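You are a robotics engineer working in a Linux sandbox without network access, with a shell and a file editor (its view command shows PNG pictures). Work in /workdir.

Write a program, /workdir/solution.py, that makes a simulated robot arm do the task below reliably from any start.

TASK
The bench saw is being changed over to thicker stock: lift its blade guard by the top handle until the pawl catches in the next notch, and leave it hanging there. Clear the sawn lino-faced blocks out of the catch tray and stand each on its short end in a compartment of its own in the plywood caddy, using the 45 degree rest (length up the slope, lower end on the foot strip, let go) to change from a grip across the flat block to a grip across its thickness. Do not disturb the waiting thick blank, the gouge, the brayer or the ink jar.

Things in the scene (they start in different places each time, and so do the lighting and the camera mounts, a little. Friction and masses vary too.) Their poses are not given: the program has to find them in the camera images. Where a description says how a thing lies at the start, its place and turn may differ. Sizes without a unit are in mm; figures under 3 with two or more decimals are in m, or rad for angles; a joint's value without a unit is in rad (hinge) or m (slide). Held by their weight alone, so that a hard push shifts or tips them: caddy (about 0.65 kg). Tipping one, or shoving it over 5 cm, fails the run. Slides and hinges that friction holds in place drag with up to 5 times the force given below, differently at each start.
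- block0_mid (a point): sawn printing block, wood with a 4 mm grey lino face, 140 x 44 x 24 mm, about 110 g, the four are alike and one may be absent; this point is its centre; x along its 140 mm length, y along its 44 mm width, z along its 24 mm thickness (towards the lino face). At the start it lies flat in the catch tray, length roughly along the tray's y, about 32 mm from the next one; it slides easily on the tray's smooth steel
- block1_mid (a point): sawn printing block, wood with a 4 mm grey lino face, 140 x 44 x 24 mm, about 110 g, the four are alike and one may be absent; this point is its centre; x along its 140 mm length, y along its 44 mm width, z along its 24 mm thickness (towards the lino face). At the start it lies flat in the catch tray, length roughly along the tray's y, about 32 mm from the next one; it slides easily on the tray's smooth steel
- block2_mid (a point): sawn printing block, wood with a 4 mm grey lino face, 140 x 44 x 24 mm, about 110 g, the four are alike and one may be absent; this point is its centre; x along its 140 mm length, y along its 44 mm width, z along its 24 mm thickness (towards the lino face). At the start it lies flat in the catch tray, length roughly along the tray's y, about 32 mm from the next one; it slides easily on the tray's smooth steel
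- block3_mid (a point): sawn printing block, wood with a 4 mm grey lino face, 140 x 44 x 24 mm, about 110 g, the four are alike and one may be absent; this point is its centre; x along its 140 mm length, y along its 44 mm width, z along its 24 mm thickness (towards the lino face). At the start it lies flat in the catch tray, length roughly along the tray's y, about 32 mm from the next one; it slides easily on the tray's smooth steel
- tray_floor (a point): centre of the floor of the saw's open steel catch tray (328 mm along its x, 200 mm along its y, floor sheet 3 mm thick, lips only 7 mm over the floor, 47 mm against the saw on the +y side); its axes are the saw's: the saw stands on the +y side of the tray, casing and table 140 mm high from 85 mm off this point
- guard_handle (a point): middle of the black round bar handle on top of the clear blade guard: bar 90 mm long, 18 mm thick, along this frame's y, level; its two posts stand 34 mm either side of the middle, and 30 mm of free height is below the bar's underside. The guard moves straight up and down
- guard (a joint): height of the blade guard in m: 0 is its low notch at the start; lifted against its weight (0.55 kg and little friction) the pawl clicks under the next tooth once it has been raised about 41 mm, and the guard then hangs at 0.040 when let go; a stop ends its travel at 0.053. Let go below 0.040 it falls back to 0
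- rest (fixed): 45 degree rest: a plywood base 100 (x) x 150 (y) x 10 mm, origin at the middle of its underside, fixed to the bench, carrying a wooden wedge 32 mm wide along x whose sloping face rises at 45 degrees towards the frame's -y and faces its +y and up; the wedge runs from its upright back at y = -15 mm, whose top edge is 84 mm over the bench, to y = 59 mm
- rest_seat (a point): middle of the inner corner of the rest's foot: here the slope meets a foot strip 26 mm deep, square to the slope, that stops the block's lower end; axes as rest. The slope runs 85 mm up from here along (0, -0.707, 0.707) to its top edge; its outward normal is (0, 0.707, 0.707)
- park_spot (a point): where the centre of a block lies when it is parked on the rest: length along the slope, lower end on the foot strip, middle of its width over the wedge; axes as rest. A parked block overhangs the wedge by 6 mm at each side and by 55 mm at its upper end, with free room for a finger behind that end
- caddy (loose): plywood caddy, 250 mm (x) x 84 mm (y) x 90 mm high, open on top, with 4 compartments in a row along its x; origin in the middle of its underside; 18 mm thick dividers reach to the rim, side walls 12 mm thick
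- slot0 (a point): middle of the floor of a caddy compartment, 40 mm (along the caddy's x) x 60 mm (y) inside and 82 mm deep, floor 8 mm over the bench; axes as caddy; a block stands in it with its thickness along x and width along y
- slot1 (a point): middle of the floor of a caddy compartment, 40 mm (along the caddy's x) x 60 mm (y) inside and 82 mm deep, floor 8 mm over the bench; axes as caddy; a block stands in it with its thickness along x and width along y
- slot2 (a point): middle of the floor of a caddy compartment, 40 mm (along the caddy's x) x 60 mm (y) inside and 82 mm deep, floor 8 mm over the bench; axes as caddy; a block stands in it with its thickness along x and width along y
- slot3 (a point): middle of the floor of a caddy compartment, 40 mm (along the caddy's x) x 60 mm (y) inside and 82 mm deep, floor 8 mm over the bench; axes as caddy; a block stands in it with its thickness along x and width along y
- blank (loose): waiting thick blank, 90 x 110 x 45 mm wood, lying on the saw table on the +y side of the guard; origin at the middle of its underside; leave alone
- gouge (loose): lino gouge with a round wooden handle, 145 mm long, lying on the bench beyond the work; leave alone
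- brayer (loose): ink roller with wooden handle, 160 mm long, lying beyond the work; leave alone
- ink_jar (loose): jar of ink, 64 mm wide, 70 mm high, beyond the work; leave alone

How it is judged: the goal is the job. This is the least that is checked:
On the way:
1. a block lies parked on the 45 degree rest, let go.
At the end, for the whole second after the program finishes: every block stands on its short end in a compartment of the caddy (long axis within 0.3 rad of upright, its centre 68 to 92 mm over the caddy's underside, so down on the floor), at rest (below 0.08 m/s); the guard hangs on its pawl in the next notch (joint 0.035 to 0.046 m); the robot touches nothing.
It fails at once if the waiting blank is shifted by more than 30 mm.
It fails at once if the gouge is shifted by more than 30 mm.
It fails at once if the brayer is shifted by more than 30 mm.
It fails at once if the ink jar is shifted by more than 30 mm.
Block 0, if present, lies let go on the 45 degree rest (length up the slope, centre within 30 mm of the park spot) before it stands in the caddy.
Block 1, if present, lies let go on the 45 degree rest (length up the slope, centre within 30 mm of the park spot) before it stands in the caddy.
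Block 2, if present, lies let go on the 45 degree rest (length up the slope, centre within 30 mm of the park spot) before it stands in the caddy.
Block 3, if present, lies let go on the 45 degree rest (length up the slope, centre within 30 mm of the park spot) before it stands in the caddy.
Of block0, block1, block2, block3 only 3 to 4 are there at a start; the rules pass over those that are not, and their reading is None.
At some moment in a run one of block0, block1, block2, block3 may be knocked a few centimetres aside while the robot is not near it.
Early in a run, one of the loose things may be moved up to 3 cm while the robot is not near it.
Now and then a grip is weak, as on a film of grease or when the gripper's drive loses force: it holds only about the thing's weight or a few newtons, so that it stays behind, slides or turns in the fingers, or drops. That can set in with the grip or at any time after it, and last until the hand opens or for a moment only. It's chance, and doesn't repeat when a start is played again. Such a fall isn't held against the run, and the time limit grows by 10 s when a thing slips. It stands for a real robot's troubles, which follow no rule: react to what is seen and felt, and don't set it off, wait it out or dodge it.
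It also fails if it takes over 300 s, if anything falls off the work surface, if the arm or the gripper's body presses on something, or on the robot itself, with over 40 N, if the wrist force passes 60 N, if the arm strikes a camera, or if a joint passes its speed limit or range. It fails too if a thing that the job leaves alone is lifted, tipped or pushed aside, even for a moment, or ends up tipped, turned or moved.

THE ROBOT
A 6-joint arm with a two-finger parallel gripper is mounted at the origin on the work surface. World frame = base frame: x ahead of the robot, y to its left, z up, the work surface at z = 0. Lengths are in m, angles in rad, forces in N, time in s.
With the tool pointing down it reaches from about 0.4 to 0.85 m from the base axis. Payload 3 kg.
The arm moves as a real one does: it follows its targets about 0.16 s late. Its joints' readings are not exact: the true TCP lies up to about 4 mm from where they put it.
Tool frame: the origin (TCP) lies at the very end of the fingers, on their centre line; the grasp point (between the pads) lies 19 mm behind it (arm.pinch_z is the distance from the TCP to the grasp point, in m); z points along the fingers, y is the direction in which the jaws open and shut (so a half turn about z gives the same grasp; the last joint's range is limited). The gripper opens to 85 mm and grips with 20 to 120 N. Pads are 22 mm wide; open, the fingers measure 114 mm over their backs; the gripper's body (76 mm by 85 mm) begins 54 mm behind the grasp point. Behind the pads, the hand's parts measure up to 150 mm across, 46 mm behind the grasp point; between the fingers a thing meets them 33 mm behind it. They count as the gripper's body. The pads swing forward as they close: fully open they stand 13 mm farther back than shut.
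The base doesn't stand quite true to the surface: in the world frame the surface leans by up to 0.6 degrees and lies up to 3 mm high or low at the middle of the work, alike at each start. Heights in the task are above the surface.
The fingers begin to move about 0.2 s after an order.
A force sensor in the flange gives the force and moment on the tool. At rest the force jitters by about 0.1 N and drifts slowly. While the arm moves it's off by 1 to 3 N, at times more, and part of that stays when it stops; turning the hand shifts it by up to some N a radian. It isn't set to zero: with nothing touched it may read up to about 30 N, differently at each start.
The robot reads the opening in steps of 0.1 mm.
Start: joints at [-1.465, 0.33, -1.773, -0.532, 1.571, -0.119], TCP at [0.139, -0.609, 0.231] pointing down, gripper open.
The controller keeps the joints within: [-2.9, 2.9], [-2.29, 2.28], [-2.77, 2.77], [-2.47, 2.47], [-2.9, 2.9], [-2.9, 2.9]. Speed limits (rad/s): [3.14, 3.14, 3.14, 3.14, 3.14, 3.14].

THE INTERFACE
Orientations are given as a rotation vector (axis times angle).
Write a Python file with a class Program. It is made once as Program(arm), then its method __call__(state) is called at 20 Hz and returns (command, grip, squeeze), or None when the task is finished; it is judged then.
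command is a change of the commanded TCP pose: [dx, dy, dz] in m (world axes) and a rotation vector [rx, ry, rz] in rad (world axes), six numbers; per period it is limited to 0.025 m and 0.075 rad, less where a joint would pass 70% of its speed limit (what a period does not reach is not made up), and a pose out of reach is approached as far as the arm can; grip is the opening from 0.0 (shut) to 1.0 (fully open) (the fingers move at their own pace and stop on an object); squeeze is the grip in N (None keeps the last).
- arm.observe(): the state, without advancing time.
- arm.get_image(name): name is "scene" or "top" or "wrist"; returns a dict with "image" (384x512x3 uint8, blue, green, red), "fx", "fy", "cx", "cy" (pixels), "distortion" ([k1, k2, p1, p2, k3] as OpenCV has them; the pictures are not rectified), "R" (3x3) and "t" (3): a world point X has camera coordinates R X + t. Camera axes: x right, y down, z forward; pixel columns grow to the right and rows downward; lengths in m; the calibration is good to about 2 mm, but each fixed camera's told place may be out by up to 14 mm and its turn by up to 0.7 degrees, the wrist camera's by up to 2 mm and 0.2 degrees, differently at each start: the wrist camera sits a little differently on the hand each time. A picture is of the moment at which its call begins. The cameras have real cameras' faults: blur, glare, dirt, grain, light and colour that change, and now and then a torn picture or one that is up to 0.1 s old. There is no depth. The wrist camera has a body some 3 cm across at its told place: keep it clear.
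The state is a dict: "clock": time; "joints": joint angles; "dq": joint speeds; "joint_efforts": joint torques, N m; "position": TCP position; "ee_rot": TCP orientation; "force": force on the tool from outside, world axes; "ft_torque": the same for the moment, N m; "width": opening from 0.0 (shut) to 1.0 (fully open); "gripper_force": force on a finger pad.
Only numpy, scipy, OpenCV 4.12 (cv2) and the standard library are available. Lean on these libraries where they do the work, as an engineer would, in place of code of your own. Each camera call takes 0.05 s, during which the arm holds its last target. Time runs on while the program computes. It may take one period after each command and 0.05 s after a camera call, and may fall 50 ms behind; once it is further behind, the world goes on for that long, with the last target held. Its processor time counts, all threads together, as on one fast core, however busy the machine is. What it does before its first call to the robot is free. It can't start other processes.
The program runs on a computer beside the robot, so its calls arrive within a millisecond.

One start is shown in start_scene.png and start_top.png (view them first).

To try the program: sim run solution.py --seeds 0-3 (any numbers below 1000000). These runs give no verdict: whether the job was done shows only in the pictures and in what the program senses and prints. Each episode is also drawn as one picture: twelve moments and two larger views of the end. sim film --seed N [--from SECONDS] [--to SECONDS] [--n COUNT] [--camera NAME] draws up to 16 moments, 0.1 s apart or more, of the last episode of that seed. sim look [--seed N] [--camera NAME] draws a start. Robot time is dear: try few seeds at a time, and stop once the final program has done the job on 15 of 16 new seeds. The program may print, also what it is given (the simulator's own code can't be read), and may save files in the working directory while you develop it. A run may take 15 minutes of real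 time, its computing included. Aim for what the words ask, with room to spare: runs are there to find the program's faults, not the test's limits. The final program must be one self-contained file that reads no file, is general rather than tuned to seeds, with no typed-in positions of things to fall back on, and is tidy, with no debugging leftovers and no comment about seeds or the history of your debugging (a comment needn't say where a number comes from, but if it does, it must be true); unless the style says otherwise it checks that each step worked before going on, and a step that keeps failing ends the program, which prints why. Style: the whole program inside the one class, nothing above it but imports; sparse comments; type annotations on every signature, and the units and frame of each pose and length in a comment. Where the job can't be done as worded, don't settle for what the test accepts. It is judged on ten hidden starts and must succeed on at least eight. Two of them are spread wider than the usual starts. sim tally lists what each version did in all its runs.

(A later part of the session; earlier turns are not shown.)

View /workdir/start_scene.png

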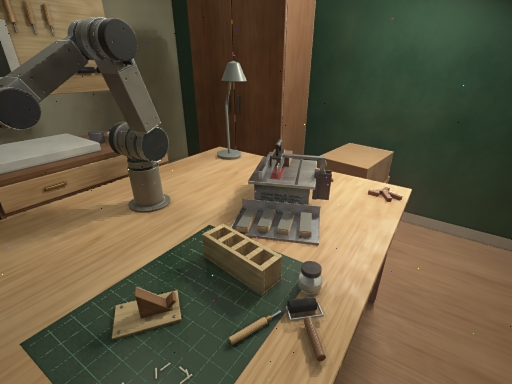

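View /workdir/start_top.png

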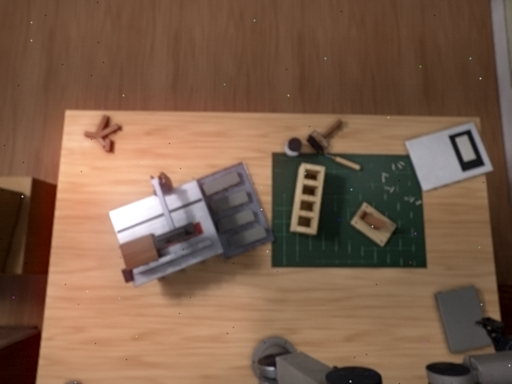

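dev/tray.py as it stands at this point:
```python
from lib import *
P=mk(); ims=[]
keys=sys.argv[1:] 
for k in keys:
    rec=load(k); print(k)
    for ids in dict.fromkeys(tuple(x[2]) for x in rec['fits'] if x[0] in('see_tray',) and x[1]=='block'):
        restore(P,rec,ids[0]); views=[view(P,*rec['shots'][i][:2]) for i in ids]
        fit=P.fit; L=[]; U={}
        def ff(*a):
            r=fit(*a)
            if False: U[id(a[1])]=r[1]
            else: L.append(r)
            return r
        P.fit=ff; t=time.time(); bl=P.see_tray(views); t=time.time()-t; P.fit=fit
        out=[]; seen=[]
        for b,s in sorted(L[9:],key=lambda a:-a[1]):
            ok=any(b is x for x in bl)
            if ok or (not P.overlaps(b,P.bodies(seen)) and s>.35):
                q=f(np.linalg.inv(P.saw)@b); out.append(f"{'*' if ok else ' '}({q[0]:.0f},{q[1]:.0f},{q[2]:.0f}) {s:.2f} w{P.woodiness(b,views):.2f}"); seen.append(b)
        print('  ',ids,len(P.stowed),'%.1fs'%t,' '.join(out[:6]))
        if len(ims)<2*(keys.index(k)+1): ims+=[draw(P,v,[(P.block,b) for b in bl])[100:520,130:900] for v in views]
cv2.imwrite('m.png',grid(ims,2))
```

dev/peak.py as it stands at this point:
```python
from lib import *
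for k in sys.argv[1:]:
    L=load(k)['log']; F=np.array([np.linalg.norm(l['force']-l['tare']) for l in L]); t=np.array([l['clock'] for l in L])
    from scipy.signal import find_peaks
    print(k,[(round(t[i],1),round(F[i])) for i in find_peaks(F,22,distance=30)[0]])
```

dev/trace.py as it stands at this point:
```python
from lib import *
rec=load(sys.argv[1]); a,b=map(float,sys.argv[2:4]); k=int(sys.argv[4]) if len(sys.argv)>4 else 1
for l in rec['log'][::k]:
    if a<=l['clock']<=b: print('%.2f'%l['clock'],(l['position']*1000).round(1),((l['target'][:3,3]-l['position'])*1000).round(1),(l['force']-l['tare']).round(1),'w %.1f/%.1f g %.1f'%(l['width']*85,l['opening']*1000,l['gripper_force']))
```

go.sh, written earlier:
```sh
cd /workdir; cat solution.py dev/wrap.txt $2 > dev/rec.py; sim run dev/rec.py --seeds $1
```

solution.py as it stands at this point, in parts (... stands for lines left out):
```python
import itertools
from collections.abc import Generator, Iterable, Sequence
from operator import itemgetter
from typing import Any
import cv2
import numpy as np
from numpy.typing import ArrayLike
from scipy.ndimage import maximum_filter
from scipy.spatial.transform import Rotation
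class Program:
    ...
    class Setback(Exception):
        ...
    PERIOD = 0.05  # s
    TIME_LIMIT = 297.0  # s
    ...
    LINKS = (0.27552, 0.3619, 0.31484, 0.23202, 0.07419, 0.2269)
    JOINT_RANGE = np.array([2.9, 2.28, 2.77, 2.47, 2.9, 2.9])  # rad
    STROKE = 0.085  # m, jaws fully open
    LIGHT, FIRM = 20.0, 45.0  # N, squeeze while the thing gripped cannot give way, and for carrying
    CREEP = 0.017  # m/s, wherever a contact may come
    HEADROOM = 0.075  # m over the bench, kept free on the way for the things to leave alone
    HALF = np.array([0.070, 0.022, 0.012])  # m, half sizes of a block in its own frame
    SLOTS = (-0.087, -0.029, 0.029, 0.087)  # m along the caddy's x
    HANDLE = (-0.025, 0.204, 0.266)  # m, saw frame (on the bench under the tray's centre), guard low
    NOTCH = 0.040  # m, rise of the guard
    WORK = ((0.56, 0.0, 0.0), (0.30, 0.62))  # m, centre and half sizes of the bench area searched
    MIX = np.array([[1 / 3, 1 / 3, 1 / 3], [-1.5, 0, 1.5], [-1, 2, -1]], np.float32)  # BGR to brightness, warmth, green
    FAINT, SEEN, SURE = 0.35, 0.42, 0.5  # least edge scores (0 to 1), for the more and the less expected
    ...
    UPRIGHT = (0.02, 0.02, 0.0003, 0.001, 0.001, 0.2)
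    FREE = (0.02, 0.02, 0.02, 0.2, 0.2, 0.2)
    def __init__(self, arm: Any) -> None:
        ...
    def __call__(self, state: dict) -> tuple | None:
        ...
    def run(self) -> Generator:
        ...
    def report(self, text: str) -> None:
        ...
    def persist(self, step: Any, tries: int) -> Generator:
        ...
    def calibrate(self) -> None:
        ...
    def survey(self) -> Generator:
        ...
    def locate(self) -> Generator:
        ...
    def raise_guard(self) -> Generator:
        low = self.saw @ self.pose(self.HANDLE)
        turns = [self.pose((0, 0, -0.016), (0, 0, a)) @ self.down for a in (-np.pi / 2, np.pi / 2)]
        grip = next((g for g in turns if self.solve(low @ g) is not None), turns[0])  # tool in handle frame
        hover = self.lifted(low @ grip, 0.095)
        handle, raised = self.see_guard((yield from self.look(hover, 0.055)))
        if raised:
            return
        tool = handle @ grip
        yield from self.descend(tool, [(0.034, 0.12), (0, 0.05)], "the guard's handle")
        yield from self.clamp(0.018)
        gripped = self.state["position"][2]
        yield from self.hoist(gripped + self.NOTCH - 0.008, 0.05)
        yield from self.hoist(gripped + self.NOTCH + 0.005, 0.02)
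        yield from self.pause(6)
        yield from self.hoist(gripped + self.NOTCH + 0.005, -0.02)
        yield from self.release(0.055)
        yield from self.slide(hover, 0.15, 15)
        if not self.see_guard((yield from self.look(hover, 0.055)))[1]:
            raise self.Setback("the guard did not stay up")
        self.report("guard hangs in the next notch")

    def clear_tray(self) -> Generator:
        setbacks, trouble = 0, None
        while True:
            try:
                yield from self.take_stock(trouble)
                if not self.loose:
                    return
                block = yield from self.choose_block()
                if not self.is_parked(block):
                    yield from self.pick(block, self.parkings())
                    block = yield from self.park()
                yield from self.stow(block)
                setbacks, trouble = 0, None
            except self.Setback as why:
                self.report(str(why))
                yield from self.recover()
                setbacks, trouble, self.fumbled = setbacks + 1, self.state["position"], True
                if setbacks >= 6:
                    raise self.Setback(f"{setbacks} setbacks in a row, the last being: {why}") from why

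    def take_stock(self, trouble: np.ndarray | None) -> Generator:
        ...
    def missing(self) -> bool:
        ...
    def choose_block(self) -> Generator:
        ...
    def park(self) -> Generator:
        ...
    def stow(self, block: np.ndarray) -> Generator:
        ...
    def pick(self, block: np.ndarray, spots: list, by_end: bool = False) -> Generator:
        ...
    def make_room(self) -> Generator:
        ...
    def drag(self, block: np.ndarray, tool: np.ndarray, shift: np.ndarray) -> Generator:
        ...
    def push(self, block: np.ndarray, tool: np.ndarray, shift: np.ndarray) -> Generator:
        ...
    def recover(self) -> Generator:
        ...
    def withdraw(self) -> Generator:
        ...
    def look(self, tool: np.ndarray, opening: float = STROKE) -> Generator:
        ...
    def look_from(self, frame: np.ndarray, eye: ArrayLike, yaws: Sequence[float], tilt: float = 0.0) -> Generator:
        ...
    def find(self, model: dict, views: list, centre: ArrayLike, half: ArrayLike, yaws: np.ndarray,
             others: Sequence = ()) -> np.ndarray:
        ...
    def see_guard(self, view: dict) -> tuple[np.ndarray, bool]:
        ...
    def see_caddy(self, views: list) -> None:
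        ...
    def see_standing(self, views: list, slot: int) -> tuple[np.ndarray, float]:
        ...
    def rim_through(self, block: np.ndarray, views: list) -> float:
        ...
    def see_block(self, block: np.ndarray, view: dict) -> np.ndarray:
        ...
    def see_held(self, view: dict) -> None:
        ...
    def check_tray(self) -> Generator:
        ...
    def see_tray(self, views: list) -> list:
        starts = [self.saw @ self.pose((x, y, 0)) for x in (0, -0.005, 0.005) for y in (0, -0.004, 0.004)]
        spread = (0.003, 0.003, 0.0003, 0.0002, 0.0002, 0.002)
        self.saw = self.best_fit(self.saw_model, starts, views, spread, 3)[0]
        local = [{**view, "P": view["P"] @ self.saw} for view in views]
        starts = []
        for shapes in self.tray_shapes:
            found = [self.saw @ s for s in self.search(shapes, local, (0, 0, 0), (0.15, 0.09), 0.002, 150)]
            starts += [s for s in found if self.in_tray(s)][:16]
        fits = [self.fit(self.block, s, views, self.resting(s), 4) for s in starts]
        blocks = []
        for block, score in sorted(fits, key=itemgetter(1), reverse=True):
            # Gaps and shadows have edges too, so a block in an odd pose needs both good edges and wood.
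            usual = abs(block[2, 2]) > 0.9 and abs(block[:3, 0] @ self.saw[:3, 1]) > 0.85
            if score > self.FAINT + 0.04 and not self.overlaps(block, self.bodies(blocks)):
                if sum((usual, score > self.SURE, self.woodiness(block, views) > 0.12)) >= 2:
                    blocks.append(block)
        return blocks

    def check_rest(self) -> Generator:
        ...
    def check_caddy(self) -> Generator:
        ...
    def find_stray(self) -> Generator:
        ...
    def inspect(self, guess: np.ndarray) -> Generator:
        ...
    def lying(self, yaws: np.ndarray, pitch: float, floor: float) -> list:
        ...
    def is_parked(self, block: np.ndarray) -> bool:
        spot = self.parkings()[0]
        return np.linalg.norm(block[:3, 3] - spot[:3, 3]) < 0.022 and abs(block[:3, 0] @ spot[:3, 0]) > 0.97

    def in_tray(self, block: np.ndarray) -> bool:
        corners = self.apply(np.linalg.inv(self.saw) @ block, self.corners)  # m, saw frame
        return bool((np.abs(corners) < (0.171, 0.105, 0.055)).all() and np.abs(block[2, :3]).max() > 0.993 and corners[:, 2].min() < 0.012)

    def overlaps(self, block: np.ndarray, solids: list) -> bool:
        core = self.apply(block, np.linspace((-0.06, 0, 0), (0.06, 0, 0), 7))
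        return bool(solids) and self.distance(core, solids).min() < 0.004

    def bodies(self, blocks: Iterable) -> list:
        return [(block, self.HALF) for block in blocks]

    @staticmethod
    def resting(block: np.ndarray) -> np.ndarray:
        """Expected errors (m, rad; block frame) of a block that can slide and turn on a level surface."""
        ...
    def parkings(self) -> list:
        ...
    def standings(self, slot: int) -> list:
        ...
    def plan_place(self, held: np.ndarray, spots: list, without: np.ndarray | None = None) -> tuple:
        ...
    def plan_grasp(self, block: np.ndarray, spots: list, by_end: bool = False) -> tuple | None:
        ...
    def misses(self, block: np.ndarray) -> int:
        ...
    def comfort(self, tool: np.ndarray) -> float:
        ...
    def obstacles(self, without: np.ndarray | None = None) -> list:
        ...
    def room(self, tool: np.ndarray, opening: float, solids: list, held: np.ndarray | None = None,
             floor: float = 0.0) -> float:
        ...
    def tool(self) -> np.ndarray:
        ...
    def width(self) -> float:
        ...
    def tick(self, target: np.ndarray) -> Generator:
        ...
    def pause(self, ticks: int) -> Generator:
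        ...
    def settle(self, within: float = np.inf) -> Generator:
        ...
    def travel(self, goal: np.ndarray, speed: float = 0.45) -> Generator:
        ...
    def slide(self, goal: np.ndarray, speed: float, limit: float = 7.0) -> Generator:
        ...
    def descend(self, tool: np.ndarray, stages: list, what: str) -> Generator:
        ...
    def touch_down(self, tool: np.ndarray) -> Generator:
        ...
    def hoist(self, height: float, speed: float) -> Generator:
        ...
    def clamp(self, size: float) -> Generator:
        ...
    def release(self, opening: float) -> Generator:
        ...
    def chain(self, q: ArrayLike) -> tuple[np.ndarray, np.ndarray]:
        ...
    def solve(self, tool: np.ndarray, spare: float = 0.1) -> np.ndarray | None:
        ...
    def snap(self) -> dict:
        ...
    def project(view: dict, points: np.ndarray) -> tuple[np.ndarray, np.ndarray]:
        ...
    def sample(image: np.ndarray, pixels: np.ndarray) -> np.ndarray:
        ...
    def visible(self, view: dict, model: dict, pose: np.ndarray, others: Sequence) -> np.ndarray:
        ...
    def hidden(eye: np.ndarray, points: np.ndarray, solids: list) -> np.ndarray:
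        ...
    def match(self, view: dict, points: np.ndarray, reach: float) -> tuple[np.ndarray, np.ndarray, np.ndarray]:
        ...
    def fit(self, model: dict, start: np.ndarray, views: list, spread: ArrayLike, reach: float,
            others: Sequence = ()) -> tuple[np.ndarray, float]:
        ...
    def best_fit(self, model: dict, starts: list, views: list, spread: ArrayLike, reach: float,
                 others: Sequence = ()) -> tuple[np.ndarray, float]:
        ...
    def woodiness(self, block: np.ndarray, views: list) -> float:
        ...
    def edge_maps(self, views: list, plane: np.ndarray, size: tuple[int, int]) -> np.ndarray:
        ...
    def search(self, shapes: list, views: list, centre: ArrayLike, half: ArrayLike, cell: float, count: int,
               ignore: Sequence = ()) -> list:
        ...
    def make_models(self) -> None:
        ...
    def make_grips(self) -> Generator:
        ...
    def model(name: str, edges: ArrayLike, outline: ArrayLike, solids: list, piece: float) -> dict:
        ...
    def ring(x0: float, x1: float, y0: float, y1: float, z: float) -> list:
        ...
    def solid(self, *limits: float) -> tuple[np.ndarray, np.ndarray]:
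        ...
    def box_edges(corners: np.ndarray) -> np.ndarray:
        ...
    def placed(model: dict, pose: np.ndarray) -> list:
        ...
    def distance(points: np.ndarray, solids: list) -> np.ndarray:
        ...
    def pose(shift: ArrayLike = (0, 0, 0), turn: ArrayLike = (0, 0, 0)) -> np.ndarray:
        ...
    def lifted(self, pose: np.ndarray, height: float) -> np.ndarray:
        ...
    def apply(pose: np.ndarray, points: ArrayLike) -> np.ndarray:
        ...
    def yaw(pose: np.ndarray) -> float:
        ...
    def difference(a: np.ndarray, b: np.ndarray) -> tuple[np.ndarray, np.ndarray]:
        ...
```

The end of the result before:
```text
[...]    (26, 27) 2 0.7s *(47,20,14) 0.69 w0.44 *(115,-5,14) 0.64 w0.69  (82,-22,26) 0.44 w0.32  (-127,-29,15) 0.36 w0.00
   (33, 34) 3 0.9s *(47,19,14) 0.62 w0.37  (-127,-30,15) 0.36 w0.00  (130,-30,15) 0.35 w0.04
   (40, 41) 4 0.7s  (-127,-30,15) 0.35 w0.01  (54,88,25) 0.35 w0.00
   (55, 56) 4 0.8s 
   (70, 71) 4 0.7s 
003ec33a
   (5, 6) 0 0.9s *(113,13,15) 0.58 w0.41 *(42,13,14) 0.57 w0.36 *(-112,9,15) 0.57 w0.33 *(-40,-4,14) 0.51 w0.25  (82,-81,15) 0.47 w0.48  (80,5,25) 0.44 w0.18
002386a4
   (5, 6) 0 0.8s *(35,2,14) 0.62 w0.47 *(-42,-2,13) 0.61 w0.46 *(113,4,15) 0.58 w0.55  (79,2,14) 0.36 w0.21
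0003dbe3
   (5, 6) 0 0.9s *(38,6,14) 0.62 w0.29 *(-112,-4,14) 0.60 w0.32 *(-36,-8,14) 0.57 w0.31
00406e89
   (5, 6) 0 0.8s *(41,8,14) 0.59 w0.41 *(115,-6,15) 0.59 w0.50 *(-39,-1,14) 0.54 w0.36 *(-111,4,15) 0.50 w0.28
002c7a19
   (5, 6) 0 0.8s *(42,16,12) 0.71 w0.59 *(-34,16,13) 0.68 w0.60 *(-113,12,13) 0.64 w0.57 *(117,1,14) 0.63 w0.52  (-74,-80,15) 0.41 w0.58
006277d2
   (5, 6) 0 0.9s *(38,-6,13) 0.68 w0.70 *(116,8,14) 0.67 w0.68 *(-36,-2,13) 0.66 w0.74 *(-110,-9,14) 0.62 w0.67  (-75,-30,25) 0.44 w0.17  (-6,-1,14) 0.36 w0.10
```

```bash
cd /workdir && python3 - <<'E'
s=open('solution.py').read()
old=s[s.index("    def overlaps("):s.index("    def bodies")]
new='''    def overlaps(self, block: np.ndarray, solids: list, width: float = 0.0) -> bool:
        """Whether a solid comes within 4 mm of a strip `width` m wide along the block's middle."""
        strip = [(x, y, 0) for x in np.linspace(-0.06, 0.06, 7) for y in (-width / 2, 0, width / 2)]
        return bool(solids) and self.distance(self.apply(block, strip), solids).min() < 0.004

'''
s=s.replace(old,new)
s=s.replace("not self.overlaps(block, self.bodies(blocks)):\n                if sum","not self.overlaps(block, self.bodies(blocks), 0.028):\n                if sum")
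open('solution.py','w').write(s)
E
python3 dev/tray.py 001a3d9c 003ec33a 002386a4 | cut -c1-200; grep -n "too weak" -B8 -A4 solution.py
```

```text
001a3d9c
   (7, 8) 0 0.6s *(117,3,14) 0.66 w0.54 *(44,7,13) 0.66 w0.34 *(-33,1,14) 0.64 w0.32  (-82,88,25) 0.39 w0.00  (72,8,15) 0.38 w0.09  (12,8,24) 0.38 w0.16
   (9, 10) 0 0.7s *(59,7,13) 0.72 w0.29 *(116,3,14) 0.67 w0.65 *(-33,2,14) 0.65 w0.29  (12,-30,16) 0.44 w0.02  (63,88,25) 0.40 w0.02  (-74,88,25) 0.36 w0.00
   (11, 12) 0 1.0s *(-38,2,14) 0.65 w0.31 *(69,8,15) 0.61 w0.36 *(111,4,14) 0.53 w0.12  (24,-30,15) 0.43 w0.00  (-143,-30,25) 0.36 w0.50  (-79,88,25) 0.36 w0.00
   (13, 14) 0 0.7s *(-38,2,14) 0.63 w0.33 *(69,8,15) 0.61 w0.36 *(111,4,14) 0.53 w0.11  (23,-29,15) 0.43 w0.00  (-88,89,25) 0.38 w0.00  (57,88,25) 0.38 w0.01
   (18, 19) 0 0.7s *(68,8,14) 0.67 w0.39 *(-38,2,14) 0.64 w0.32 *(113,3,14) 0.56 w0.14  (24,-30,15) 0.45 w0.00  (-25,88,25) 0.40 w0.00
   (25, 26) 1 0.7s *(132,-31,14) 0.68 w0.71 *(69,7,14) 0.65 w0.38  (24,-30,15) 0.39 w0.01  (86,87,25) 0.37 w0.00  (99,-28,25) 0.36 w0.16
   (32, 33) 2 0.8s *(68,7,14) 0.64 w0.38  (127,-30,15) 0.43 w0.01  (24,-30,15) 0.40 w0.01  (-24,64,15) 0.37 w0.00
   (39, 40) 3 0.7s  (127,-31,15) 0.37 w0.01  (-41,87,25) 0.36 w0.00
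003ec33a
   (5, 6) 0 0.6s *(113,13,15) 0.58 w0.41 *(42,13,14) 0.57 w0.36 *(-112,9,15) 0.57 w0.33 *(-40,-4,14) 0.51 w0.25  (82,-81,15) 0.47 w0.48  (80,5,25) 0.44 w0.18
002386a4
   (5, 6) 0 0.6s *(35,2,14) 0.62 w0.47 *(-42,-2,13) 0.61 w0.46 *(113,4,15) 0.58 w0.55  (79,2,14) 0.36 w0.21
271-        ways = [self.lifted(self.target @ self.pose((x, 0, 0)), rise) for x in (0, 0.02, -0.02, 0.04, -0.04)]
272-        clear = ways[np.argmax([min(self.room(way, size, self.obstacles(), self.held), 0.022) for way in ways])]
273-        yield from self.slide(self.lifted(self.target, 0.016), 0.06, 45)
274-        self.squeeze = self.FIRM
275-        yield from self.pause(3)
276-        if self.state["gripper_force"] < self.LIGHT / 2:
277-            self.held = None
278-            yield from self.slide(self.lifted(tool, 0.003), 0.04)
279:            raise self.Setback("the grip is too weak to carry the block")
280-        if not (yield from self.slide(clear, 0.12, 25)):
281-            raise self.Setback("the block is caught on something")
282-
283-    def make_room(self) -> Generator:
```

```bash
cd /workdir && python3 - <<'E'
s=open('solution.py').read()
s=s.replace("""            self.held = None
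            yield from self.slide(self.lifted(tool, 0.003), 0.04)
""","""            self.held, self.squeeze = None, self.LIGHT
            yield from self.slide(self.lifted(tool, 0.003), self.CREEP)
""")
open('solution.py','w').write(s)
E
python3 dev/peak.py 001a3d9c 00110be1 00051a68 003bf2e8 00983ac2 00439b18; python3 dev/trace.py 001a3d9c 14 26 2 | cut -c1-130
```

```text
001a3d9c [(np.float64(13.8), 50), (np.float64(48.9), 30)]
00110be1 [(np.float64(13.2), 35), (np.float64(144.6), 23)]
00051a68 [(np.float64(14.5), 35), (np.float64(16.2), 24), (np.float64(93.3), 46), (np.float64(119.0), 47), (np.float64(145.5), 49), (np.float64(172.3), 54)]
003bf2e8 [(np.float64(14.3), 31), (np.float64(16.0), 24)]
00983ac2 [(np.float64(14.2), 34), (np.float64(15.7), 26), (np.float64(197.7), 24)]
00439b18 [(np.float64(13.8), 24)]
14.09 [534.6 271.  259.4] [ 1.   0.8 15.9] [ 9.8 15.9 -8.6] w 17.2/0.0 g 19.9
14.19 [534.6 271.  264.2] [ 1.   0.8 16.1] [ 8.6 16.9 -8.3] w 17.2/0.0 g 19.9
14.29 [534.6 271.  269. ] [ 1.   0.8 16.3] [ 8.2 17.2 -9.9] w 17.2/0.0 g 19.8
14.39 [534.6 271.  273.8] [ 1.   0.8 16.4] [ 7.6 15.4 -9.8] w 17.2/0.0 g 19.8
14.49 [534.6 271.  278.6] [ 1.   0.7 16.6] [ 5.8 16.2 -9.6] w 17.2/0.0 g 19.8
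14.59 [534.5 271.  283.5] [ 1.1  0.7 16.8] [  4.4  17.  -10.1] w 17.2/0.0 g 19.8
14.69 [534.5 271.1 288.2] [ 1.1  0.7 14.1] [ 2.6 14.  -8.4] w 17.2/0.0 g 19.9
14.79 [534.6 271.1 291.6] [ 1.   0.6 12.7] [ 0.4 14.1 -7.6] w 17.2/0.0 g 20.0
14.89 [534.5 271.1 293.9] [ 1.1  0.7 12.3] [ 0.8 15.2 -8. ] w 17.2/0.0 g 20.0
14.99 [534.5 271.1 296. ] [ 1.1  0.6 12.3] [-0.  15.5 -8.1] w 17.2/0.0 g 20.0
15.09 [534.5 271.1 297.8] [ 1.1  0.6 10.4] [-1.  16.  -8.4] w 17.2/0.0 g 20.0
15.19 [534.5 271.1 298.7] [1.1 0.7 9.6] [-1.5 15.8 -8.3] w 17.2/0.0 g 20.0
15.29 [534.5 271.2 299. ] [1.1 0.6 9.3] [-1.4 15.8 -8.4] w 17.2/0.0 g 20.0
15.39 [534.5 271.1 299. ] [1.1 0.6 7.2] [-1.  15.8 -8.3] w 17.2/0.0 g 20.0
15.49 [534.5 271.1 299. ] [1.1 0.7 5.2] [-1.1 15.9 -8.3] w 17.2/0.0 g 20.0
15.59 [534.5 271.2 299. ] [1.1 0.6 3.2] [-1.  15.7 -8.3] w 17.2/0.0 g 20.0
15.69 [534.7 271.2 298.9] [0.9 0.5 1.4] [-15.7   9.3  -3.3] w 17.2/0.0 g 20.8
15.79 [534.8 271.2 298.1] [0.8 0.5 0.1] [-14.6   9.9  -3.5] w 17.2/0.0 g 20.8
15.89 [534.8 271.2 297.3] [ 0.8  0.6 -1. ] [-13.9  10.1  -3.2] w 17.2/0.0 g 20.8
15.99 [534.8 271.2 296.4] [ 0.8  0.6 -2.2] [-12.7  10.2  -3.2] w 17.2/0.0 g 20.8
16.09 [534.8 271.2 294.7] [ 0.8  0.6 -2.4] [-12.3  10.1  -2.7] w 17.2/0.0 g 20.8
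16.19 [534.8 271.2 292.8] [ 0.8  0.6 -0.5] [-11.6   9.5  -3.7] w 17.2/55.0 g 20.8
16.29 [534.8 271.2 291.9] [0.8 0.5 0.4] [-11.2   9.5  -3.5] w 17.2/55.0 g 20.8
16.39 [535.6 271.  292.5] [-0.   0.7 -0.2] [ 0.5 -0.5 -0.5] w 30.5/55.0 g 0.0
16.49 [535.6 271.1 292.4] [ 0.   0.7 -0.2] [ 0.4 -0.3 -0.5] w 45.3/55.0 g 0.0
16.59 [535.6 271.1 292.5] [-0.   0.7 -0.2] [ 0.5 -0.4 -0.7] w 55.0/55.0 g 0.0
16.69 [535.6 271.1 292.5] [ 0.   0.7 -0.2] [ 0.5 -0.1 -0.6] w 55.0/55.0 g 0.0
16.79 [535.6 271.1 292.5] [-0.2  0.6 12.9] [ 0.7 -0.3 -0.3] w 55.0/55.0 g 0.0
16.89 [535.1 270.9 294.7] [-0.   0.8 23.9] [ 0.3  0.  -1.9] w 55.0/55.0 g 0.0
16.99 [535.3 271.  305.8] [-0.4  0.7 26. ] [1.  0.4 0.3] w 55.0/55.0 g 0.0
17.09 [535.4 271.  318.6] [-0.8  0.7 26.5] [0.6 0.3 0.4] w 55.0/55.0 g 0.0
17.19 [535.3 271.  330.9] [-0.7  0.7 14.1] [ 0.8  0.2 -0.2] w 55.0/55.0 g 0.0
17.29 [535.2 270.9 338.1] [-0.5  0.8  6.9] [0.1 0.  0.5] w 55.0/55.0 g 0.0
17.39 [535.1 270.6 341.6] [-0.5  1.1  3.4] [-0.3  0.1  0. ] w 55.0/55.0 g 0.0
17.49 [535.  270.6 343.4] [-0.4  1.1  1.7] [-0.1 -0.  -0.6] w 55.0/55.0 g 0.0
17.59 [535.  270.6 344.4] [-0.4  1.1  0.7] [-0.1 -0.2 -0.9] w 55.0/55.0 g 0.0
17.84 [535.  270.6 345.3] [-0.3 -0.4 -1.5] [ 0.3 -0.1 -0.3] w 55.0/85.0 g 0.0
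17.94 [535.  270.5 345.7] [  0.3 -11.  -11. ] [ 0.4 -0.2 -0.5] w 55.0/85.0 g 0.0
18.04 [534.1 266.7 341.3] [  0.9 -26.3 -22.7] [0.4 1.2 2.3] w 60.9/85.0 g 0.0
18.14 [534.1 252.9 328.9] [ -1.9 -37.6 -31.2] [0.4 0.4 1.8] w 74.7/85.0 g 0.0
18.24 [533.  231.7 311. ] [ -7.2 -45.1 -36.7] [-0.1  1.   1. ] w 84.8/85.0 g 0.0
18.34 [529.1 205.6 289.4] [-13.7 -48.2 -38.9] [-0.3  1.1  1.3] w 85.1/85.0 g 0.0
18.44 [521.4 177.2 266.2] [-19.6 -47.  -37.7] [ 1.5 -0.5  0.5] w 85.1/85.0 g 0.0
18.54 [510.2 149.3 243.5] [-23.2 -41.9 -33.5] [ 1.6 -0.6 -0.7] w 85.1/85.0 g 0.0
18.64 [496.8 124.2 223.4] [-22.7 -33.3 -26.9] [-0.2 -0.1 -0.1] w 85.1/85.0 g 0.0
18.74 [483.4 104.5 207.5] [-17.2 -22.6 -18.3] [ 0.4 -1.1  0. ] w 85.1/85.0 g 0.0
18.84 [473.2  91.7 196.9] [ -8.1 -11.   -8.7] [-0.2 -0.3 -0.1] w 85.1/85.0 g 0.0
18.94 [468.1  85.7 192.2] [-3.1 -5.  -4. ] [ 0.5 -0.1  0.3] w 85.1/85.0 g 0.0
19.04 [466.4  83.1 190.4] [-1.3 -2.3 -2.2] [-0.1 -0.1  0.4] w 85.1/85.0 g 0.0
19.14 [465.7  81.8 189.6] [-0.6 -1.1 -1.4] [0.1 0.1 0.6] w 85.1/85.0 g 0.0
19.24 [465.4  81.1 189.2] [-0.3 -0.4 -1. ] [0.2 0.6 0.7] w 85.1/85.0 g 0.0
19.34 [465.2  80.8 189. ] [-0.2 -0.  -0.8] [0.3 0.  0.5] w 85.1/85.0 g 0.0
19.59 [465.1  80.4 188.8] [6.7 0.2 0.2] [0.5 0.1 0.6] w 85.1/85.0 g 0.0
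19.69 [467.2  80.5 189.4] [22.3  0.   1.5] [-1.6  0.5 -0.9] w 85.1/85.0 g 0.0
19.79 [481.4  80.7 193. ] [32.9 -0.5 -0.6] [-0.2  1.   0.5] w 85.1/85.0 g 0.0
19.89 [501.5  80.2 194.8] [40.6 -0.5 -1.9] [-0.8  0.  -0.8] w 85.1/85.0 g 0.0
19.99 [526.7  79.8 196.1] [42.1 -0.6 -4.2] [ 0.  -1.1  0.6] w 85.1/85.0 g 0.0
20.09 [553.   79.2 196. ] [37.6 -0.5 -6. ] [-0.7 -1.1  0.1] w 85.1/85.0 g 0.0
20.19 [576.6  78.7 194.7] [26.7 -0.4 -6.3] [ 0.7 -0.9  0.3] w 85.1/85.0 g 0.0
20.29 [593.3  78.3 193. ] [11.8  0.1 -4.8] [ 0.2  0.2 -0.7] w 85.1/85.0 g 0.0
20.39 [601.1  78.  191.7] [ 4.   0.3 -3.5] [ 0.8 -0.3  0.3] w 85.1/85.0 g 0.0
20.49 [603.7  78.  190.6] [ 1.3  0.3 -2.3] [ 0.6 -0.1  0.1] w 85.1/85.0 g 0.0
20.59 [604.6  78.  189.8] [ 0.5  0.3 -1.6] [ 0.5 -0.1  0.2] w 85.1/85.0 g 0.0
20.69 [604.9  78.  189.4] [ 0.2  0.3 -1.2] [ 0.1 -0.7 -0.1] w 85.1/85.0 g 0.0
20.79 [605.   78.  189.1] [ 0.1  0.3 -0.9] [-0.1 -0.4  0.3] w 85.1/85.0 g 0.0
21.13 [605.   78.  188.6] [-0.8 -0.  -7.3] [ 0.3 -0.4  0.7] w 85.1/26.0 g 0.0
21.23 [604.4  78.  184.4] [ -2.7  -0.9 -20.5] [1.2 0.4 1.3] w 85.1/26.0 g 0.0
21.33 [604.7  77.3 174.3] [ -7.2  -1.2 -32.8] [1.8 1.2 2.4] w 72.8/26.0 g 0.0
21.43 [601.4  76.1 155. ] [ -8.9  -1.1 -35.7] [ 1.1 -0.7 -0.1] w 58.7/26.0 g 0.0
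21.53 [596.9  75.  133.5] [ -8.9  -0.8 -31.2] [-0.1  0.4 -0.5] w 43.8/26.0 g 0.0
21.63 [592.3  73.9 114.5] [ -6.2  -0.1 -19. ] [ 0.5  0.2 -0.7] w 28.1/26.0 g 0.0
21.73 [588.6  73.3 102.5] [-2.5  0.5 -6.9] [ 0.1  0.3 -0.9] w 26.1/26.0 g 0.0
21.83 [587.2  73.2  98.2] [-1.1  0.7 -2.6] [ 1.4  0.6 -0.5] w 26.1/26.0 g 0.0
21.93 [586.7  73.2  97. ] [-0.6  0.7 -1.4] [ 0.8  0.5 -0.2] w 26.1/26.0 g 0.0
22.03 [586.5  73.3  96.6] [-0.4  0.5 -1. ] [0.7 0.1 0. ] w 26.1/26.0 g 0.0
22.13 [586.3  73.5  96.4] [-0.2  0.3 -0.8] [ 0.7  0.4 -0.3] w 26.1/26.0 g 0.0
22.23 [586.2  73.5  96.3] [-0.1  0.3 -5.5] [-0.2  0.1 -0.1] w 26.1/26.0 g 0.0
22.33 [586.3  73.5  93.7] [ -0.2   0.3 -12.6] [-0.4  0.2  1. ] w 26.1/26.0 g 0.0
22.43 [586.3  73.5  86.3] [ -0.2   0.3 -14.9] [-0.3  0.   0.8] w 26.1/26.0 g 0.0
22.53 [586.1  73.5  77. ] [ -0.    0.4 -15.3] [-0.8 -0.8 -0.2] w 26.1/26.0 g 0.0
22.63 [586.1  73.5  67.5] [ -0.    0.3 -15.4] [-0.3 -0.2  0.3] w 26.1/26.0 g 0.0
22.73 [586.1  73.8  57.9] [ -0.    0.1 -15.4] [-0.4  0.3  0.4] w 26.1/26.0 g 0.0
22.83 [586.1  73.8  48.2] [ -0.    0.1 -10.6] [-0.7 -0.8 -0.4] w 26.1/26.0 g 0.0
22.93 [585.9  73.8  41.1] [ 0.2  0.1 -3.5] [-0.8 -0.2 -0.5] w 26.1/26.0 g 0.0
23.03 [585.9  73.8  38.8] [ 0.2  0.1 -1.2] [-0.2 -0.1 -0. ] w 26.1/26.0 g 0.0
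23.13 [586.1  73.7  38.3] [ 0.   0.1 -0.8] [-0.5 -0.1 -0.3] w 26.1/26.0 g 0.0
23.23 [586.1  73.8  38.2] [-0.1  0.1 -0.7] [-0.5 -0.3 -0.2] w 26.1/26.0 g 0.0
23.33 [586.1  73.8  38.2] [-0.   0.1 -1.1] [0.1 0.2 0.2] w 26.1/26.0 g 0.0
23.43 [586.1  73.8  37.9] [-0.   0.1 -1.3] [0.3 0.1 0.1] w 26.1/26.0 g 0.0
23.53 [586.1  73.7  37.4] [-0.   0.1 -1.4] [0.1 0.2 0. ] w 26.1/26.0 g 0.0
23.63 [586.1  73.8  36.9] [ 0.   0.  -1.3] [-0.3 -0.  -0. ] w 26.1/26.0 g 0.0
23.73 [586.1  73.7  36.4] [ 0.   0.1 -1.3] [-0.4 -0.1  0.1] w 26.1/26.0 g 0.0
23.83 [586.1  73.7  35.9] [ 0.   0.1 -1.3] [ 0.3 -0.3 -0.1] w 26.1/26.0 g 0.0
23.93 [586.   73.8  35.4] [ 0.   0.1 -1.3] [-0.1 -0.2  0. ] w 26.1/26.0 g 0.0
24.03 [586.1  73.8  34.9] [ 0.   0.1 -1.3] [-0.3 -0.3 -0. ] w 26.1/26.0 g 0.0
24.13 [586.   73.7  34.4] [ 0.1  0.1 -1.3] [-0.4 -0.5  0. ] w 26.1/26.0 g 0.0
24.23 [586.1  73.8  33.9] [ 0.   0.1 -1.3] [-0.2 -0.3  0.1] w 26.1/26.0 g 0.0
24.33 [586.1  73.8  33.4] [ 0.   0.1 -1.3] [-0.2 -0.1  0.3] w 26.1/26.0 g 0.0
24.43 [586.   73.7  32.9] [ 0.   0.1 -1.3] [-0.1  0.3  0.2] w 26.1/26.0 g 0.0
24.53 [586.1  73.8  32.4] [ 0.   0.1 -1.3] [-0.2 -0.  -0.1] w 26.1/26.0 g 0.0
24.63 [586.1  73.8  31.9] [ 0.   0.1 -1.3] [-0.   0.  -0.3] w 26.1/26.0 g 0.0
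24.73 [586.   73.8  31.4] [ 0.1  0.1 -1.3] [0.  0.  0.1] w 26.1/26.0 g 0.0
24.83 [586.1  73.7  30.9] [ 0.   0.1 -1.3] [ 0.2 -0.1 -0.2] w 26.1/26.0 g 0.0
24.93 [586.   73.7  30.4] [ 0.   0.1 -1.3] [-0.   0.1 -0.3] w 26.1/26.0 g 0.0
25.03 [586.1  73.8  29.9] [ 0.   0.1 -1.3] [0.3 0.1 0.1] w 26.1/26.0 g 0.0
25.13 [586.1  73.8  29.4] [ 0.   0.1 -1.3] [ 0.3 -0.2  0.3] w 26.1/26.0 g 0.0
25.23 [586.1  73.7  28.9] [ 0.   0.1 -1.3] [ 0.6 -0.2 -0.2] w 26.1/26.0 g 0.0
25.33 [586.1  73.7  28.4] [ 0.   0.1 -1.3] [0.2 0.1 1.2] w 26.1/26.0 g 0.6
25.43 [586.3  73.8  28.2] [-0.2  0.1 -1.6] [-2.7 -0.   7.6] w 25.9/27.0 g 3.7
25.53 [586.5  73.8  28.1] [-0.4  0.1 -1.5] [-4.6  0.  12.2] w 25.9/29.0 g 6.1
25.63 [586.6  73.8  28. ] [-0.5  0.1 -1.4] [-5.1  0.3 13.6] w 26.9/31.0 g 6.8
25.73 [586.6  73.8  28. ] [-0.6  0.1 -1.4] [-4.9  0.2 13.7] w 28.9/33.0 g 6.7
25.83 [586.6  73.8  28. ] [-0.5  0.1 -1.4] [-4.8  0.2 12.9] w 30.9/35.0 g 6.4
25.93 [586.6  73.7  27.9] [-0.5  0.1 -1.3] [-4.5  0.3 11.7] w 32.9/37.0 g 5.8
```

```bash
cd /workdir && python3 dev/trace.py 001a3d9c 12.2 14.1 1 | cut -c1-130; python3 dev/trace.py 00110be1 12.2 13.6 1 | cut -c1-130
```

```text
12.24 [535.7 271.8 263.5] [-0.1 -0.  -8.4] [ 0.3 -0.1  0.4] w 55.0/55.0 g 0.0
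12.29 [535.7 271.7 261. ] [-0.1  0.  -8.3] [-0.5 -0.1  0.2] w 55.0/55.0 g 0.0
12.34 [535.7 271.7 258.5] [-0.1  0.1 -8.3] [-0.7  0.5  0.2] w 55.0/55.0 g 0.0
12.39 [535.8 271.3 256. ] [-0.2  0.4 -5.8] [ 0.7 -0.5  0. ] w 55.0/55.0 g 0.0
12.44 [535.8 271.2 253.8] [-0.2  0.6 -3.6] [ 0.4 -0.1 -0.6] w 55.0/55.0 g 0.0
12.49 [535.8 271.1 252.4] [-0.2  0.7 -2.1] [ 0.1  0.3 -0.2] w 55.0/55.0 g 0.0
12.54 [535.8 271.1 251.6] [-0.2  0.7 -1.3] [-0.1 -0.2 -0.4] w 55.0/52.0 g 0.0
12.59 [535.8 271.1 251.3] [-0.2  0.7 -1. ] [-0.1 -0.2  0.2] w 55.0/49.0 g 0.0
12.64 [535.8 271.1 251.1] [-0.2  0.7 -0.8] [-0.2 -0.3  0.3] w 55.0/46.0 g 0.0
12.69 [535.8 271.1 251. ] [-0.2  0.7 -0.7] [-0.2 -0.3  0.3] w 55.0/43.0 g 0.0
12.74 [535.8 271.1 250.9] [-0.2  0.7 -0.7] [-0.2  0.   0.3] w 52.1/40.0 g 0.0
12.79 [535.8 271.1 250.9] [-0.2  0.7 -0.6] [-0.4 -0.2  0.3] w 49.2/37.0 g 0.0
12.84 [535.8 271.1 250.9] [-0.2  0.7 -0.6] [-0.4 -0.1  0.2] w 46.2/34.0 g 0.0
12.89 [535.8 271.1 250.8] [-0.2  0.7 -0.6] [-0.2 -0.1  0.4] w 43.1/31.0 g 0.0
12.94 [535.8 271.1 250.8] [-0.2  0.7 -0.6] [-0.2 -0.2  0.3] w 40.2/28.0 g 0.0
12.99 [535.8 271.1 250.8] [-0.2  0.7 -0.6] [-0.4 -0.2  0.4] w 37.2/25.0 g 0.0
13.04 [535.8 271.1 250.8] [-0.2  0.7 -0.6] [-0.3 -0.   0.3] w 34.1/22.0 g 0.0
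13.09 [535.8 271.1 250.8] [-0.2  0.7 -0.6] [-0.2 -0.1  0.3] w 31.2/19.0 g 0.0
13.14 [535.8 271.1 250.8] [-0.2  0.7 -0.6] [-0.1 -0.3  0.4] w 28.2/16.0 g 0.0
13.19 [535.8 271.1 250.8] [-0.2  0.7 -0.6] [-0.2 -0.1  0.3] w 25.1/13.0 g 0.0
13.24 [535.8 271.1 250.9] [-0.2  0.7 -0.6] [-0.3 -0.2  0.3] w 22.2/10.0 g 0.0
13.29 [535.8 271.1 250.8] [-0.2  0.7 -0.5] [-6.8 -1.1  3. ] w 19.2/0.0 g 3.2
13.34 [535.6 271.2 250.6] [ 0.   0.6 -0.4] [-39.3  -5.8  27.2] w 17.6/0.0 g 19.8
13.39 [535.6 271.2 250.7] [ 0.   0.6 -0.4] [-39.1  -6.1  26.1] w 17.6/0.0 g 19.5
13.44 [535.6 271.2 250.7] [ 0.1  0.6 -0.4] [-39.1  -6.   26.1] w 17.6/0.0 g 19.6
13.49 [535.6 271.2 250.7] [ 0.   0.6 -0.4] [-39.2  -6.   26.1] w 17.6/0.0 g 19.6
13.54 [535.5 271.2 250.6] [ 0.1  0.6 -0.4] [-39.1  -5.8  26.1] w 17.6/0.0 g 19.6
13.59 [535.5 271.2 250.6] [ 0.1  0.6 -0.4] [-39.2  -5.8  26.2] w 17.6/0.0 g 19.6
13.64 [535.6 271.2 250.7] [0.  0.6 2.1] [-39.1  -5.9  26.1] w 17.6/0.0 g 19.6
13.69 [535.6 271.2 250.7] [0.  0.6 4.6] [-39.3  -5.9  26.1] w 17.6/0.0 g 19.6
13.74 [535.5 271.2 250.6] [0.1 0.6 7.1] [-39.1  -5.9  26.2] w 17.6/0.0 g 19.6
13.79 [535.4 271.2 250.5] [0.2 0.6 9.7] [-35.   -3.1  35.5] w 17.5/0.0 g 19.3
13.84 [535.  271.  250.8] [ 0.6  0.8 12. ] [-7.5  8.5  9.2] w 17.3/0.0 g 19.3
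13.89 [534.7 270.9 251.1] [ 1.   0.9 14.2] [14.7 18.3 -9.2] w 17.2/0.0 g 19.9
13.94 [534.7 270.9 252.7] [ 0.9  0.9 15.1] [11.9 17.4 -8.5] w 17.2/0.0 g 19.9
13.99 [534.7 270.9 254.7] [ 0.9  0.9 15.5] [11.4 17.5 -7.9] w 17.2/0.0 g 19.9
14.04 [534.7 270.9 257. ] [ 0.9  0.9 15.7] [10.6 16.7 -9.1] w 17.2/0.0 g 19.9
14.09 [534.6 271.  259.4] [ 1.   0.8 15.9] [ 9.8 15.9 -8.6] w 17.2/0.0 g 19.9
12.22 [416.  402.3 254.8] [-0.   0.1 -5.8] [-0.2  0.3  0.6] w 55.0/55.0 g 0.0
12.27 [415.9 402.3 252.5] [ 0.1  0.1 -3.6] [-0.4  0.2 -0.2] w 55.0/55.0 g 0.0
12.32 [415.8 402.3 251.1] [ 0.1  0.1 -2.2] [-0.4 -0.4  0.1] w 55.0/55.0 g 0.0
12.37 [415.8 402.3 250.4] [ 0.1  0.1 -1.4] [-0.6 -0.3  0.1] w 55.0/52.0 g 0.0
12.42 [415.9 402.2 249.9] [ 0.1  0.2 -1. ] [-0.6 -0.5  0.6] w 55.0/49.0 g 0.0
12.47 [415.9 402.3 249.8] [ 0.1  0.1 -0.8] [-0.6 -0.1  0.8] w 55.0/46.0 g 0.0
12.52 [415.9 402.3 249.7] [ 0.1  0.1 -0.7] [-0.8 -0.   0.9] w 55.0/43.0 g 0.0
12.57 [415.9 402.3 249.7] [ 0.1  0.1 -0.7] [-0.5 -0.1  0.8] w 52.1/40.0 g 0.0
12.62 [415.9 402.3 249.6] [ 0.1  0.1 -0.7] [-0.5 -0.   1. ] w 49.2/37.0 g 0.0
12.67 [415.9 402.3 249.6] [ 0.1  0.1 -0.6] [-0.7  0.   0.9] w 46.2/34.0 g 0.0
12.72 [415.9 402.3 249.6] [ 0.1  0.1 -0.6] [-0.8  0.   1. ] w 43.1/31.0 g 0.0
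12.77 [415.9 402.3 249.6] [ 0.1  0.1 -0.6] [-0.8 -0.1  1. ] w 40.2/28.0 g 0.0
12.82 [415.8 402.2 249.5] [ 0.1  0.1 -0.6] [-0.6  0.1  0.9] w 37.2/25.0 g 0.0
12.87 [415.9 402.3 249.6] [ 0.1  0.1 -0.6] [-0.7  0.   0.9] w 34.1/22.0 g 0.0
12.92 [415.9 402.3 249.5] [ 0.1  0.1 -0.6] [-0.8  0.   1.1] w 31.2/19.0 g 0.0
12.97 [415.9 402.3 249.5] [ 0.1  0.1 -0.6] [-0.7  0.1  0.9] w 28.2/16.0 g 0.0
13.02 [415.9 402.3 249.6] [ 0.1  0.1 -0.6] [-0.6 -0.1  0.9] w 25.1/13.0 g 0.0
13.07 [415.9 402.3 249.6] [ 0.1  0.1 -0.7] [-0.6 -0.1  1. ] w 22.2/10.0 g 0.0
13.12 [415.9 402.2 249.6] [ 0.1  0.1 -0.6] [-0.5 -0.   0.9] w 19.2/0.0 g 0.0
13.17 [415.7 402.2 249.5] [ 0.2  0.2 -0.6] [-22.5 -16.5  21.3] w 17.3/0.0 g 22.5
13.22 [415.8 402.1 249.5] [ 0.2  0.2 -0.5] [-23.5 -15.4  20.9] w 17.3/0.0 g 22.5
13.27 [415.7 402.2 249.5] [ 0.2  0.2 -0.5] [-23.5 -15.1  20.4] w 17.3/0.0 g 22.4
13.32 [415.7 402.2 249.5] [ 0.2  0.2 -0.5] [-23.6 -15.2  20.6] w 17.3/0.0 g 22.4
13.37 [415.8 402.1 249.5] [ 0.2  0.3 -0.5] [-23.3 -15.2  20.6] w 17.3/0.0 g 22.4
13.42 [415.8 402.2 249.5] [ 0.2  0.2 -0.5] [-23.5 -15.2  20.5] w 17.3/0.0 g 22.4
13.47 [415.7 402.2 249.4] [0.2 0.2 2. ] [-23.4 -15.2  20.6] w 17.3/0.0 g 22.4
13.52 [415.8 402.2 249.5] [0.2 0.2 4.5] [-23.6 -15.   20.7] w 17.3/0.0 g 22.4
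13.57 [415.8 402.2 249.5] [0.2 0.2 7. ] [-23.5 -15.2  20.6] w 17.3/0.0 g 22.4
```

```bash
cd /workdir && cat > dev/gd.txt <<'E'

Rec = Program
class Program(Rec):
    def raise_guard(s):
        low = s.saw @ s.pose(s.HANDLE)
        turns = [s.pose((0, 0, -0.016), (0, 0, a)) @ s.down for a in (-np.pi / 2, np.pi / 2)]
        grip = next((g for g in turns if s.solve(low @ g) is not None), turns[0])
        hover = s.lifted(low @ grip, 0.095)
        handle, raised = s.see_guard((yield from s.look(hover, 0.055)))
        for mode, off in (('rise', 0.0), ('rise', 0.0015), ('rise', -0.0015)):
            tool = s.lifted(handle @ grip @ s.pose((0, off, 0)), -0.009)
            yield from s.descend(tool, [(0.04, 0.12), (0, 0.05)], "h")
            yield from s.release(0.03); yield from s.pause(6)
            n0 = len(s.rec['log']); z0 = s.state['position'][2]
            for _ in range(14):
                s.opening = max(s.opening - 0.003, 0)
                yield from s.tick(s.lifted(s.target, 0.002))
                if s.state['gripper_force'] > 5: break
            g = s.state['position'][2]; s.opening = 0
            yield from s.hoist(g + 0.015, 0.05)
            yield from s.pause(4)
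            F = np.array([l['force'] - l['tare'] for l in s.rec['log'][n0:]]); i = np.linalg.norm(F, axis=1).argmax()
            print(round(s.state['clock'],1), mode, off, 'rise before grip', round(1000 * (g - z0), 1), 'peak', F[i].round(1), np.linalg.norm(F[i]).round(1), 'maxz', F[:, 2].max().round(1))
            yield from s.hoist(g + 0.004, -0.02)
            yield from s.release(0.055)
            yield from s.slide(s.lifted(tool, 0.05), 0.15, 15)
    def clear_tray(s):
        yield from s.pause(1)
E
bash dev/go.sh 9-10 dev/gd.txt
```

```text
seed 9: ran (29.72 s, 1.52 s of it while the program computed)
  peaks (forces smoothed over 0.04 s; joint_speed as a share of its limit): {'wrist_N': 37.92, 'joint_speed': 0.37}
  printed:
    14.8 rise 0.0 rise before grip 6.6 peak [-3.9 -7.4 -8.6] 12.0 maxz 0.4
    20.1 rise 0.0015 rise before grip 1.0 peak [ 33.8 -16.1  -7.6] 38.2 maxz 0.6
    25.6 rise -0.0015 rise before grip 5.6 peak [-8.  11.4 -8.2] 16.2 maxz 0.5
      28.2 s  done: guard raised, 0 blocks in the caddy
    rec 00406e89
seed 10: ran (29.76 s, 1.86 s of it while the program computed)
  peaks (forces smoothed over 0.04 s; joint_speed as a share of its limit): {'wrist_N': 40.13, 'joint_speed': 0.42}
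  printed:
    14.8 rise 0.0 rise before grip 6.9 peak [-7.  -2.8 -9.9] 12.4 maxz 0.9
    20.3 rise 0.0015 rise before grip 4.3 peak [ 25.2 -10.   -7.5] 28.1 maxz 1.2
    25.7 rise -0.0015 rise before grip 2.9 peak [-22.1  11.8  -9.1] 26.7 maxz 0.8
      28.3 s  done: guard raised, 0 blocks in the caddy
    rec 002c7a19
seed 9 drawn, picture: /workdir/pics/film_30_9.png
seed 10 drawn, picture: /workdir/pics/film_30_10.png
2 run
```

```bash
cd /workdir && python3 - <<'E'
s=open('solution.py').read()
old=s[s.index("        tool = handle @ grip\n"):s.index("        yield from self.hoist(gripped + self.NOTCH - 0.008")]
new='''        yield from self.descend(handle @ grip, [(0.04, 0.12), (0, 0.05)], "the guard's handle")
        gripped = yield from self.catch_handle()
'''
s=s.replace(old,new)
s=s.replace("turns = [self.pose((0, 0, -0.016), (0, 0, a))","turns = [self.pose((0, 0, -0.023), (0, 0, a))").replace("hover = self.lifted(low @ grip, 0.095)","hover = self.lifted(low @ grip, 0.102)")
s=s.replace('''    def clear_tray(self)''','''    def catch_handle(self) -> Generator:
        """Grips the handle and returns the TCP's height (m, world) at that moment.

        The jaws shut while the hand rises, or they would wedge the guard against its lower stop.
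        """
        yield from self.release(0.03)
        yield from self.pause(6)
        for _ in range(14):
            self.opening = max(self.opening - 0.003, 0)
            yield from self.tick(self.lifted(self.target, 0.002))
            if self.state["gripper_force"] > 2 and self.width() > 0.012:
                self.opening = 0.0
                return self.state["position"][2]
        raise self.Setback("the jaws did not meet the guard's handle")

    def clear_tray(self)''')
open('solution.py','w').write(s)
E
bash dev/go.sh 11-14
```

```text
seed 11: ran (181.38 s, 6.08 s of it while the program computed)
  peaks (forces smoothed over 0.04 s; joint_speed as a share of its limit): {'wrist_N': 25.09, 'joint_speed': 0.55}
  printed:
      17.5 s  guard hangs in the next notch
      33.4 s  block let go on the rest, -3.9 mm from the expected height
      51.3 s  block stands in compartment 3, let go -1.1 mm from the expected height
      68.0 s  block let go on the rest, -7.0 mm from the expected height
      86.2 s  block stands in compartment 2, let go -1.4 mm from the expected height
      96.6 s  the grip is too weak to carry the block
     118.9 s  block let go on the rest, -4.1 mm from the expected height
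     137.2 s  block stands in compartment 1, let go -2.0 mm from the expected height
     154.1 s  block let go on the rest, -5.5 mm from the expected height
     172.3 s  block stands in compartment 0, let go -2.2 mm from the expected height
     179.5 s  done: guard raised, 4 blocks in the caddy
    rec 006277d2
seed 12: ran (190.01 s, 7.51 s of it while the program computed)
  peaks (forces smoothed over 0.04 s; joint_speed as a share of its limit): {'wrist_N': 15.95, 'joint_speed': 0.47}
  printed:
      17.2 s  guard hangs in the next notch
      34.4 s  block let go on the rest, -4.0 mm from the expected height
      52.4 s  block stands in compartment 3, let go -0.3 mm from the expected height
      70.0 s  block let go on the rest, -3.9 mm from the expected height
      88.4 s  block stands in compartment 2, let go -1.0 mm from the expected height
      91.6 s  shifting a hemmed-in block by 22 mm
     103.6 s  shifting a hemmed-in block by 16 mm
     128.2 s  block let go on the rest, -4.9 mm from the expected height
     146.5 s  block stands in compartment 1, let go -1.4 mm from the expected height
     163.5 s  block let go on the rest, -4.3 mm from the expected height
     181.9 s  block stands in compartment 0, let go -1.7 mm from the expected height
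     188.2 s  done: guard raised, 4 blocks in the caddy
    rec 0038ed21
seed 13: ran (24.51 s, 1.51 s of it while the program computed)
  peaks (forces smoothed over 0.04 s; joint_speed as a share of its limit): {'wrist_N': 1.35, 'joint_speed': 0.22}
  printed:
       6.5 s  the saw is not seen (score 0.41)
      14.0 s  the saw is not seen (score 0.40)
      21.2 s  the saw is not seen (score 0.39)
      23.0 s  giving up: locate failed 3 times
    rec 002403b1
seed 14: ran (24.25 s, 1.2 s of it while the program computed)
  peaks (forces smoothed over 0.04 s; joint_speed as a share of its limit): {'wrist_N': 1.37, 'joint_speed': 0.22}
  printed:
       6.5 s  the saw is not seen (score 0.40)
      13.8 s  the saw is not seen (score 0.40)
      21.0 s  the saw is not seen (score 0.41)
      22.8 s  giving up: locate failed 3 times
    rec 0051afe0
seed 11 drawn, picture: /workdir/pics/film_34_11.png
seed 12 drawn, picture: /workdir/pics/film_34_12.png
seed 13 drawn, picture: /workdir/pics/film_34_13.png
seed 14 drawn, picture: /workdir/pics/film_34_14.png
4 run
```

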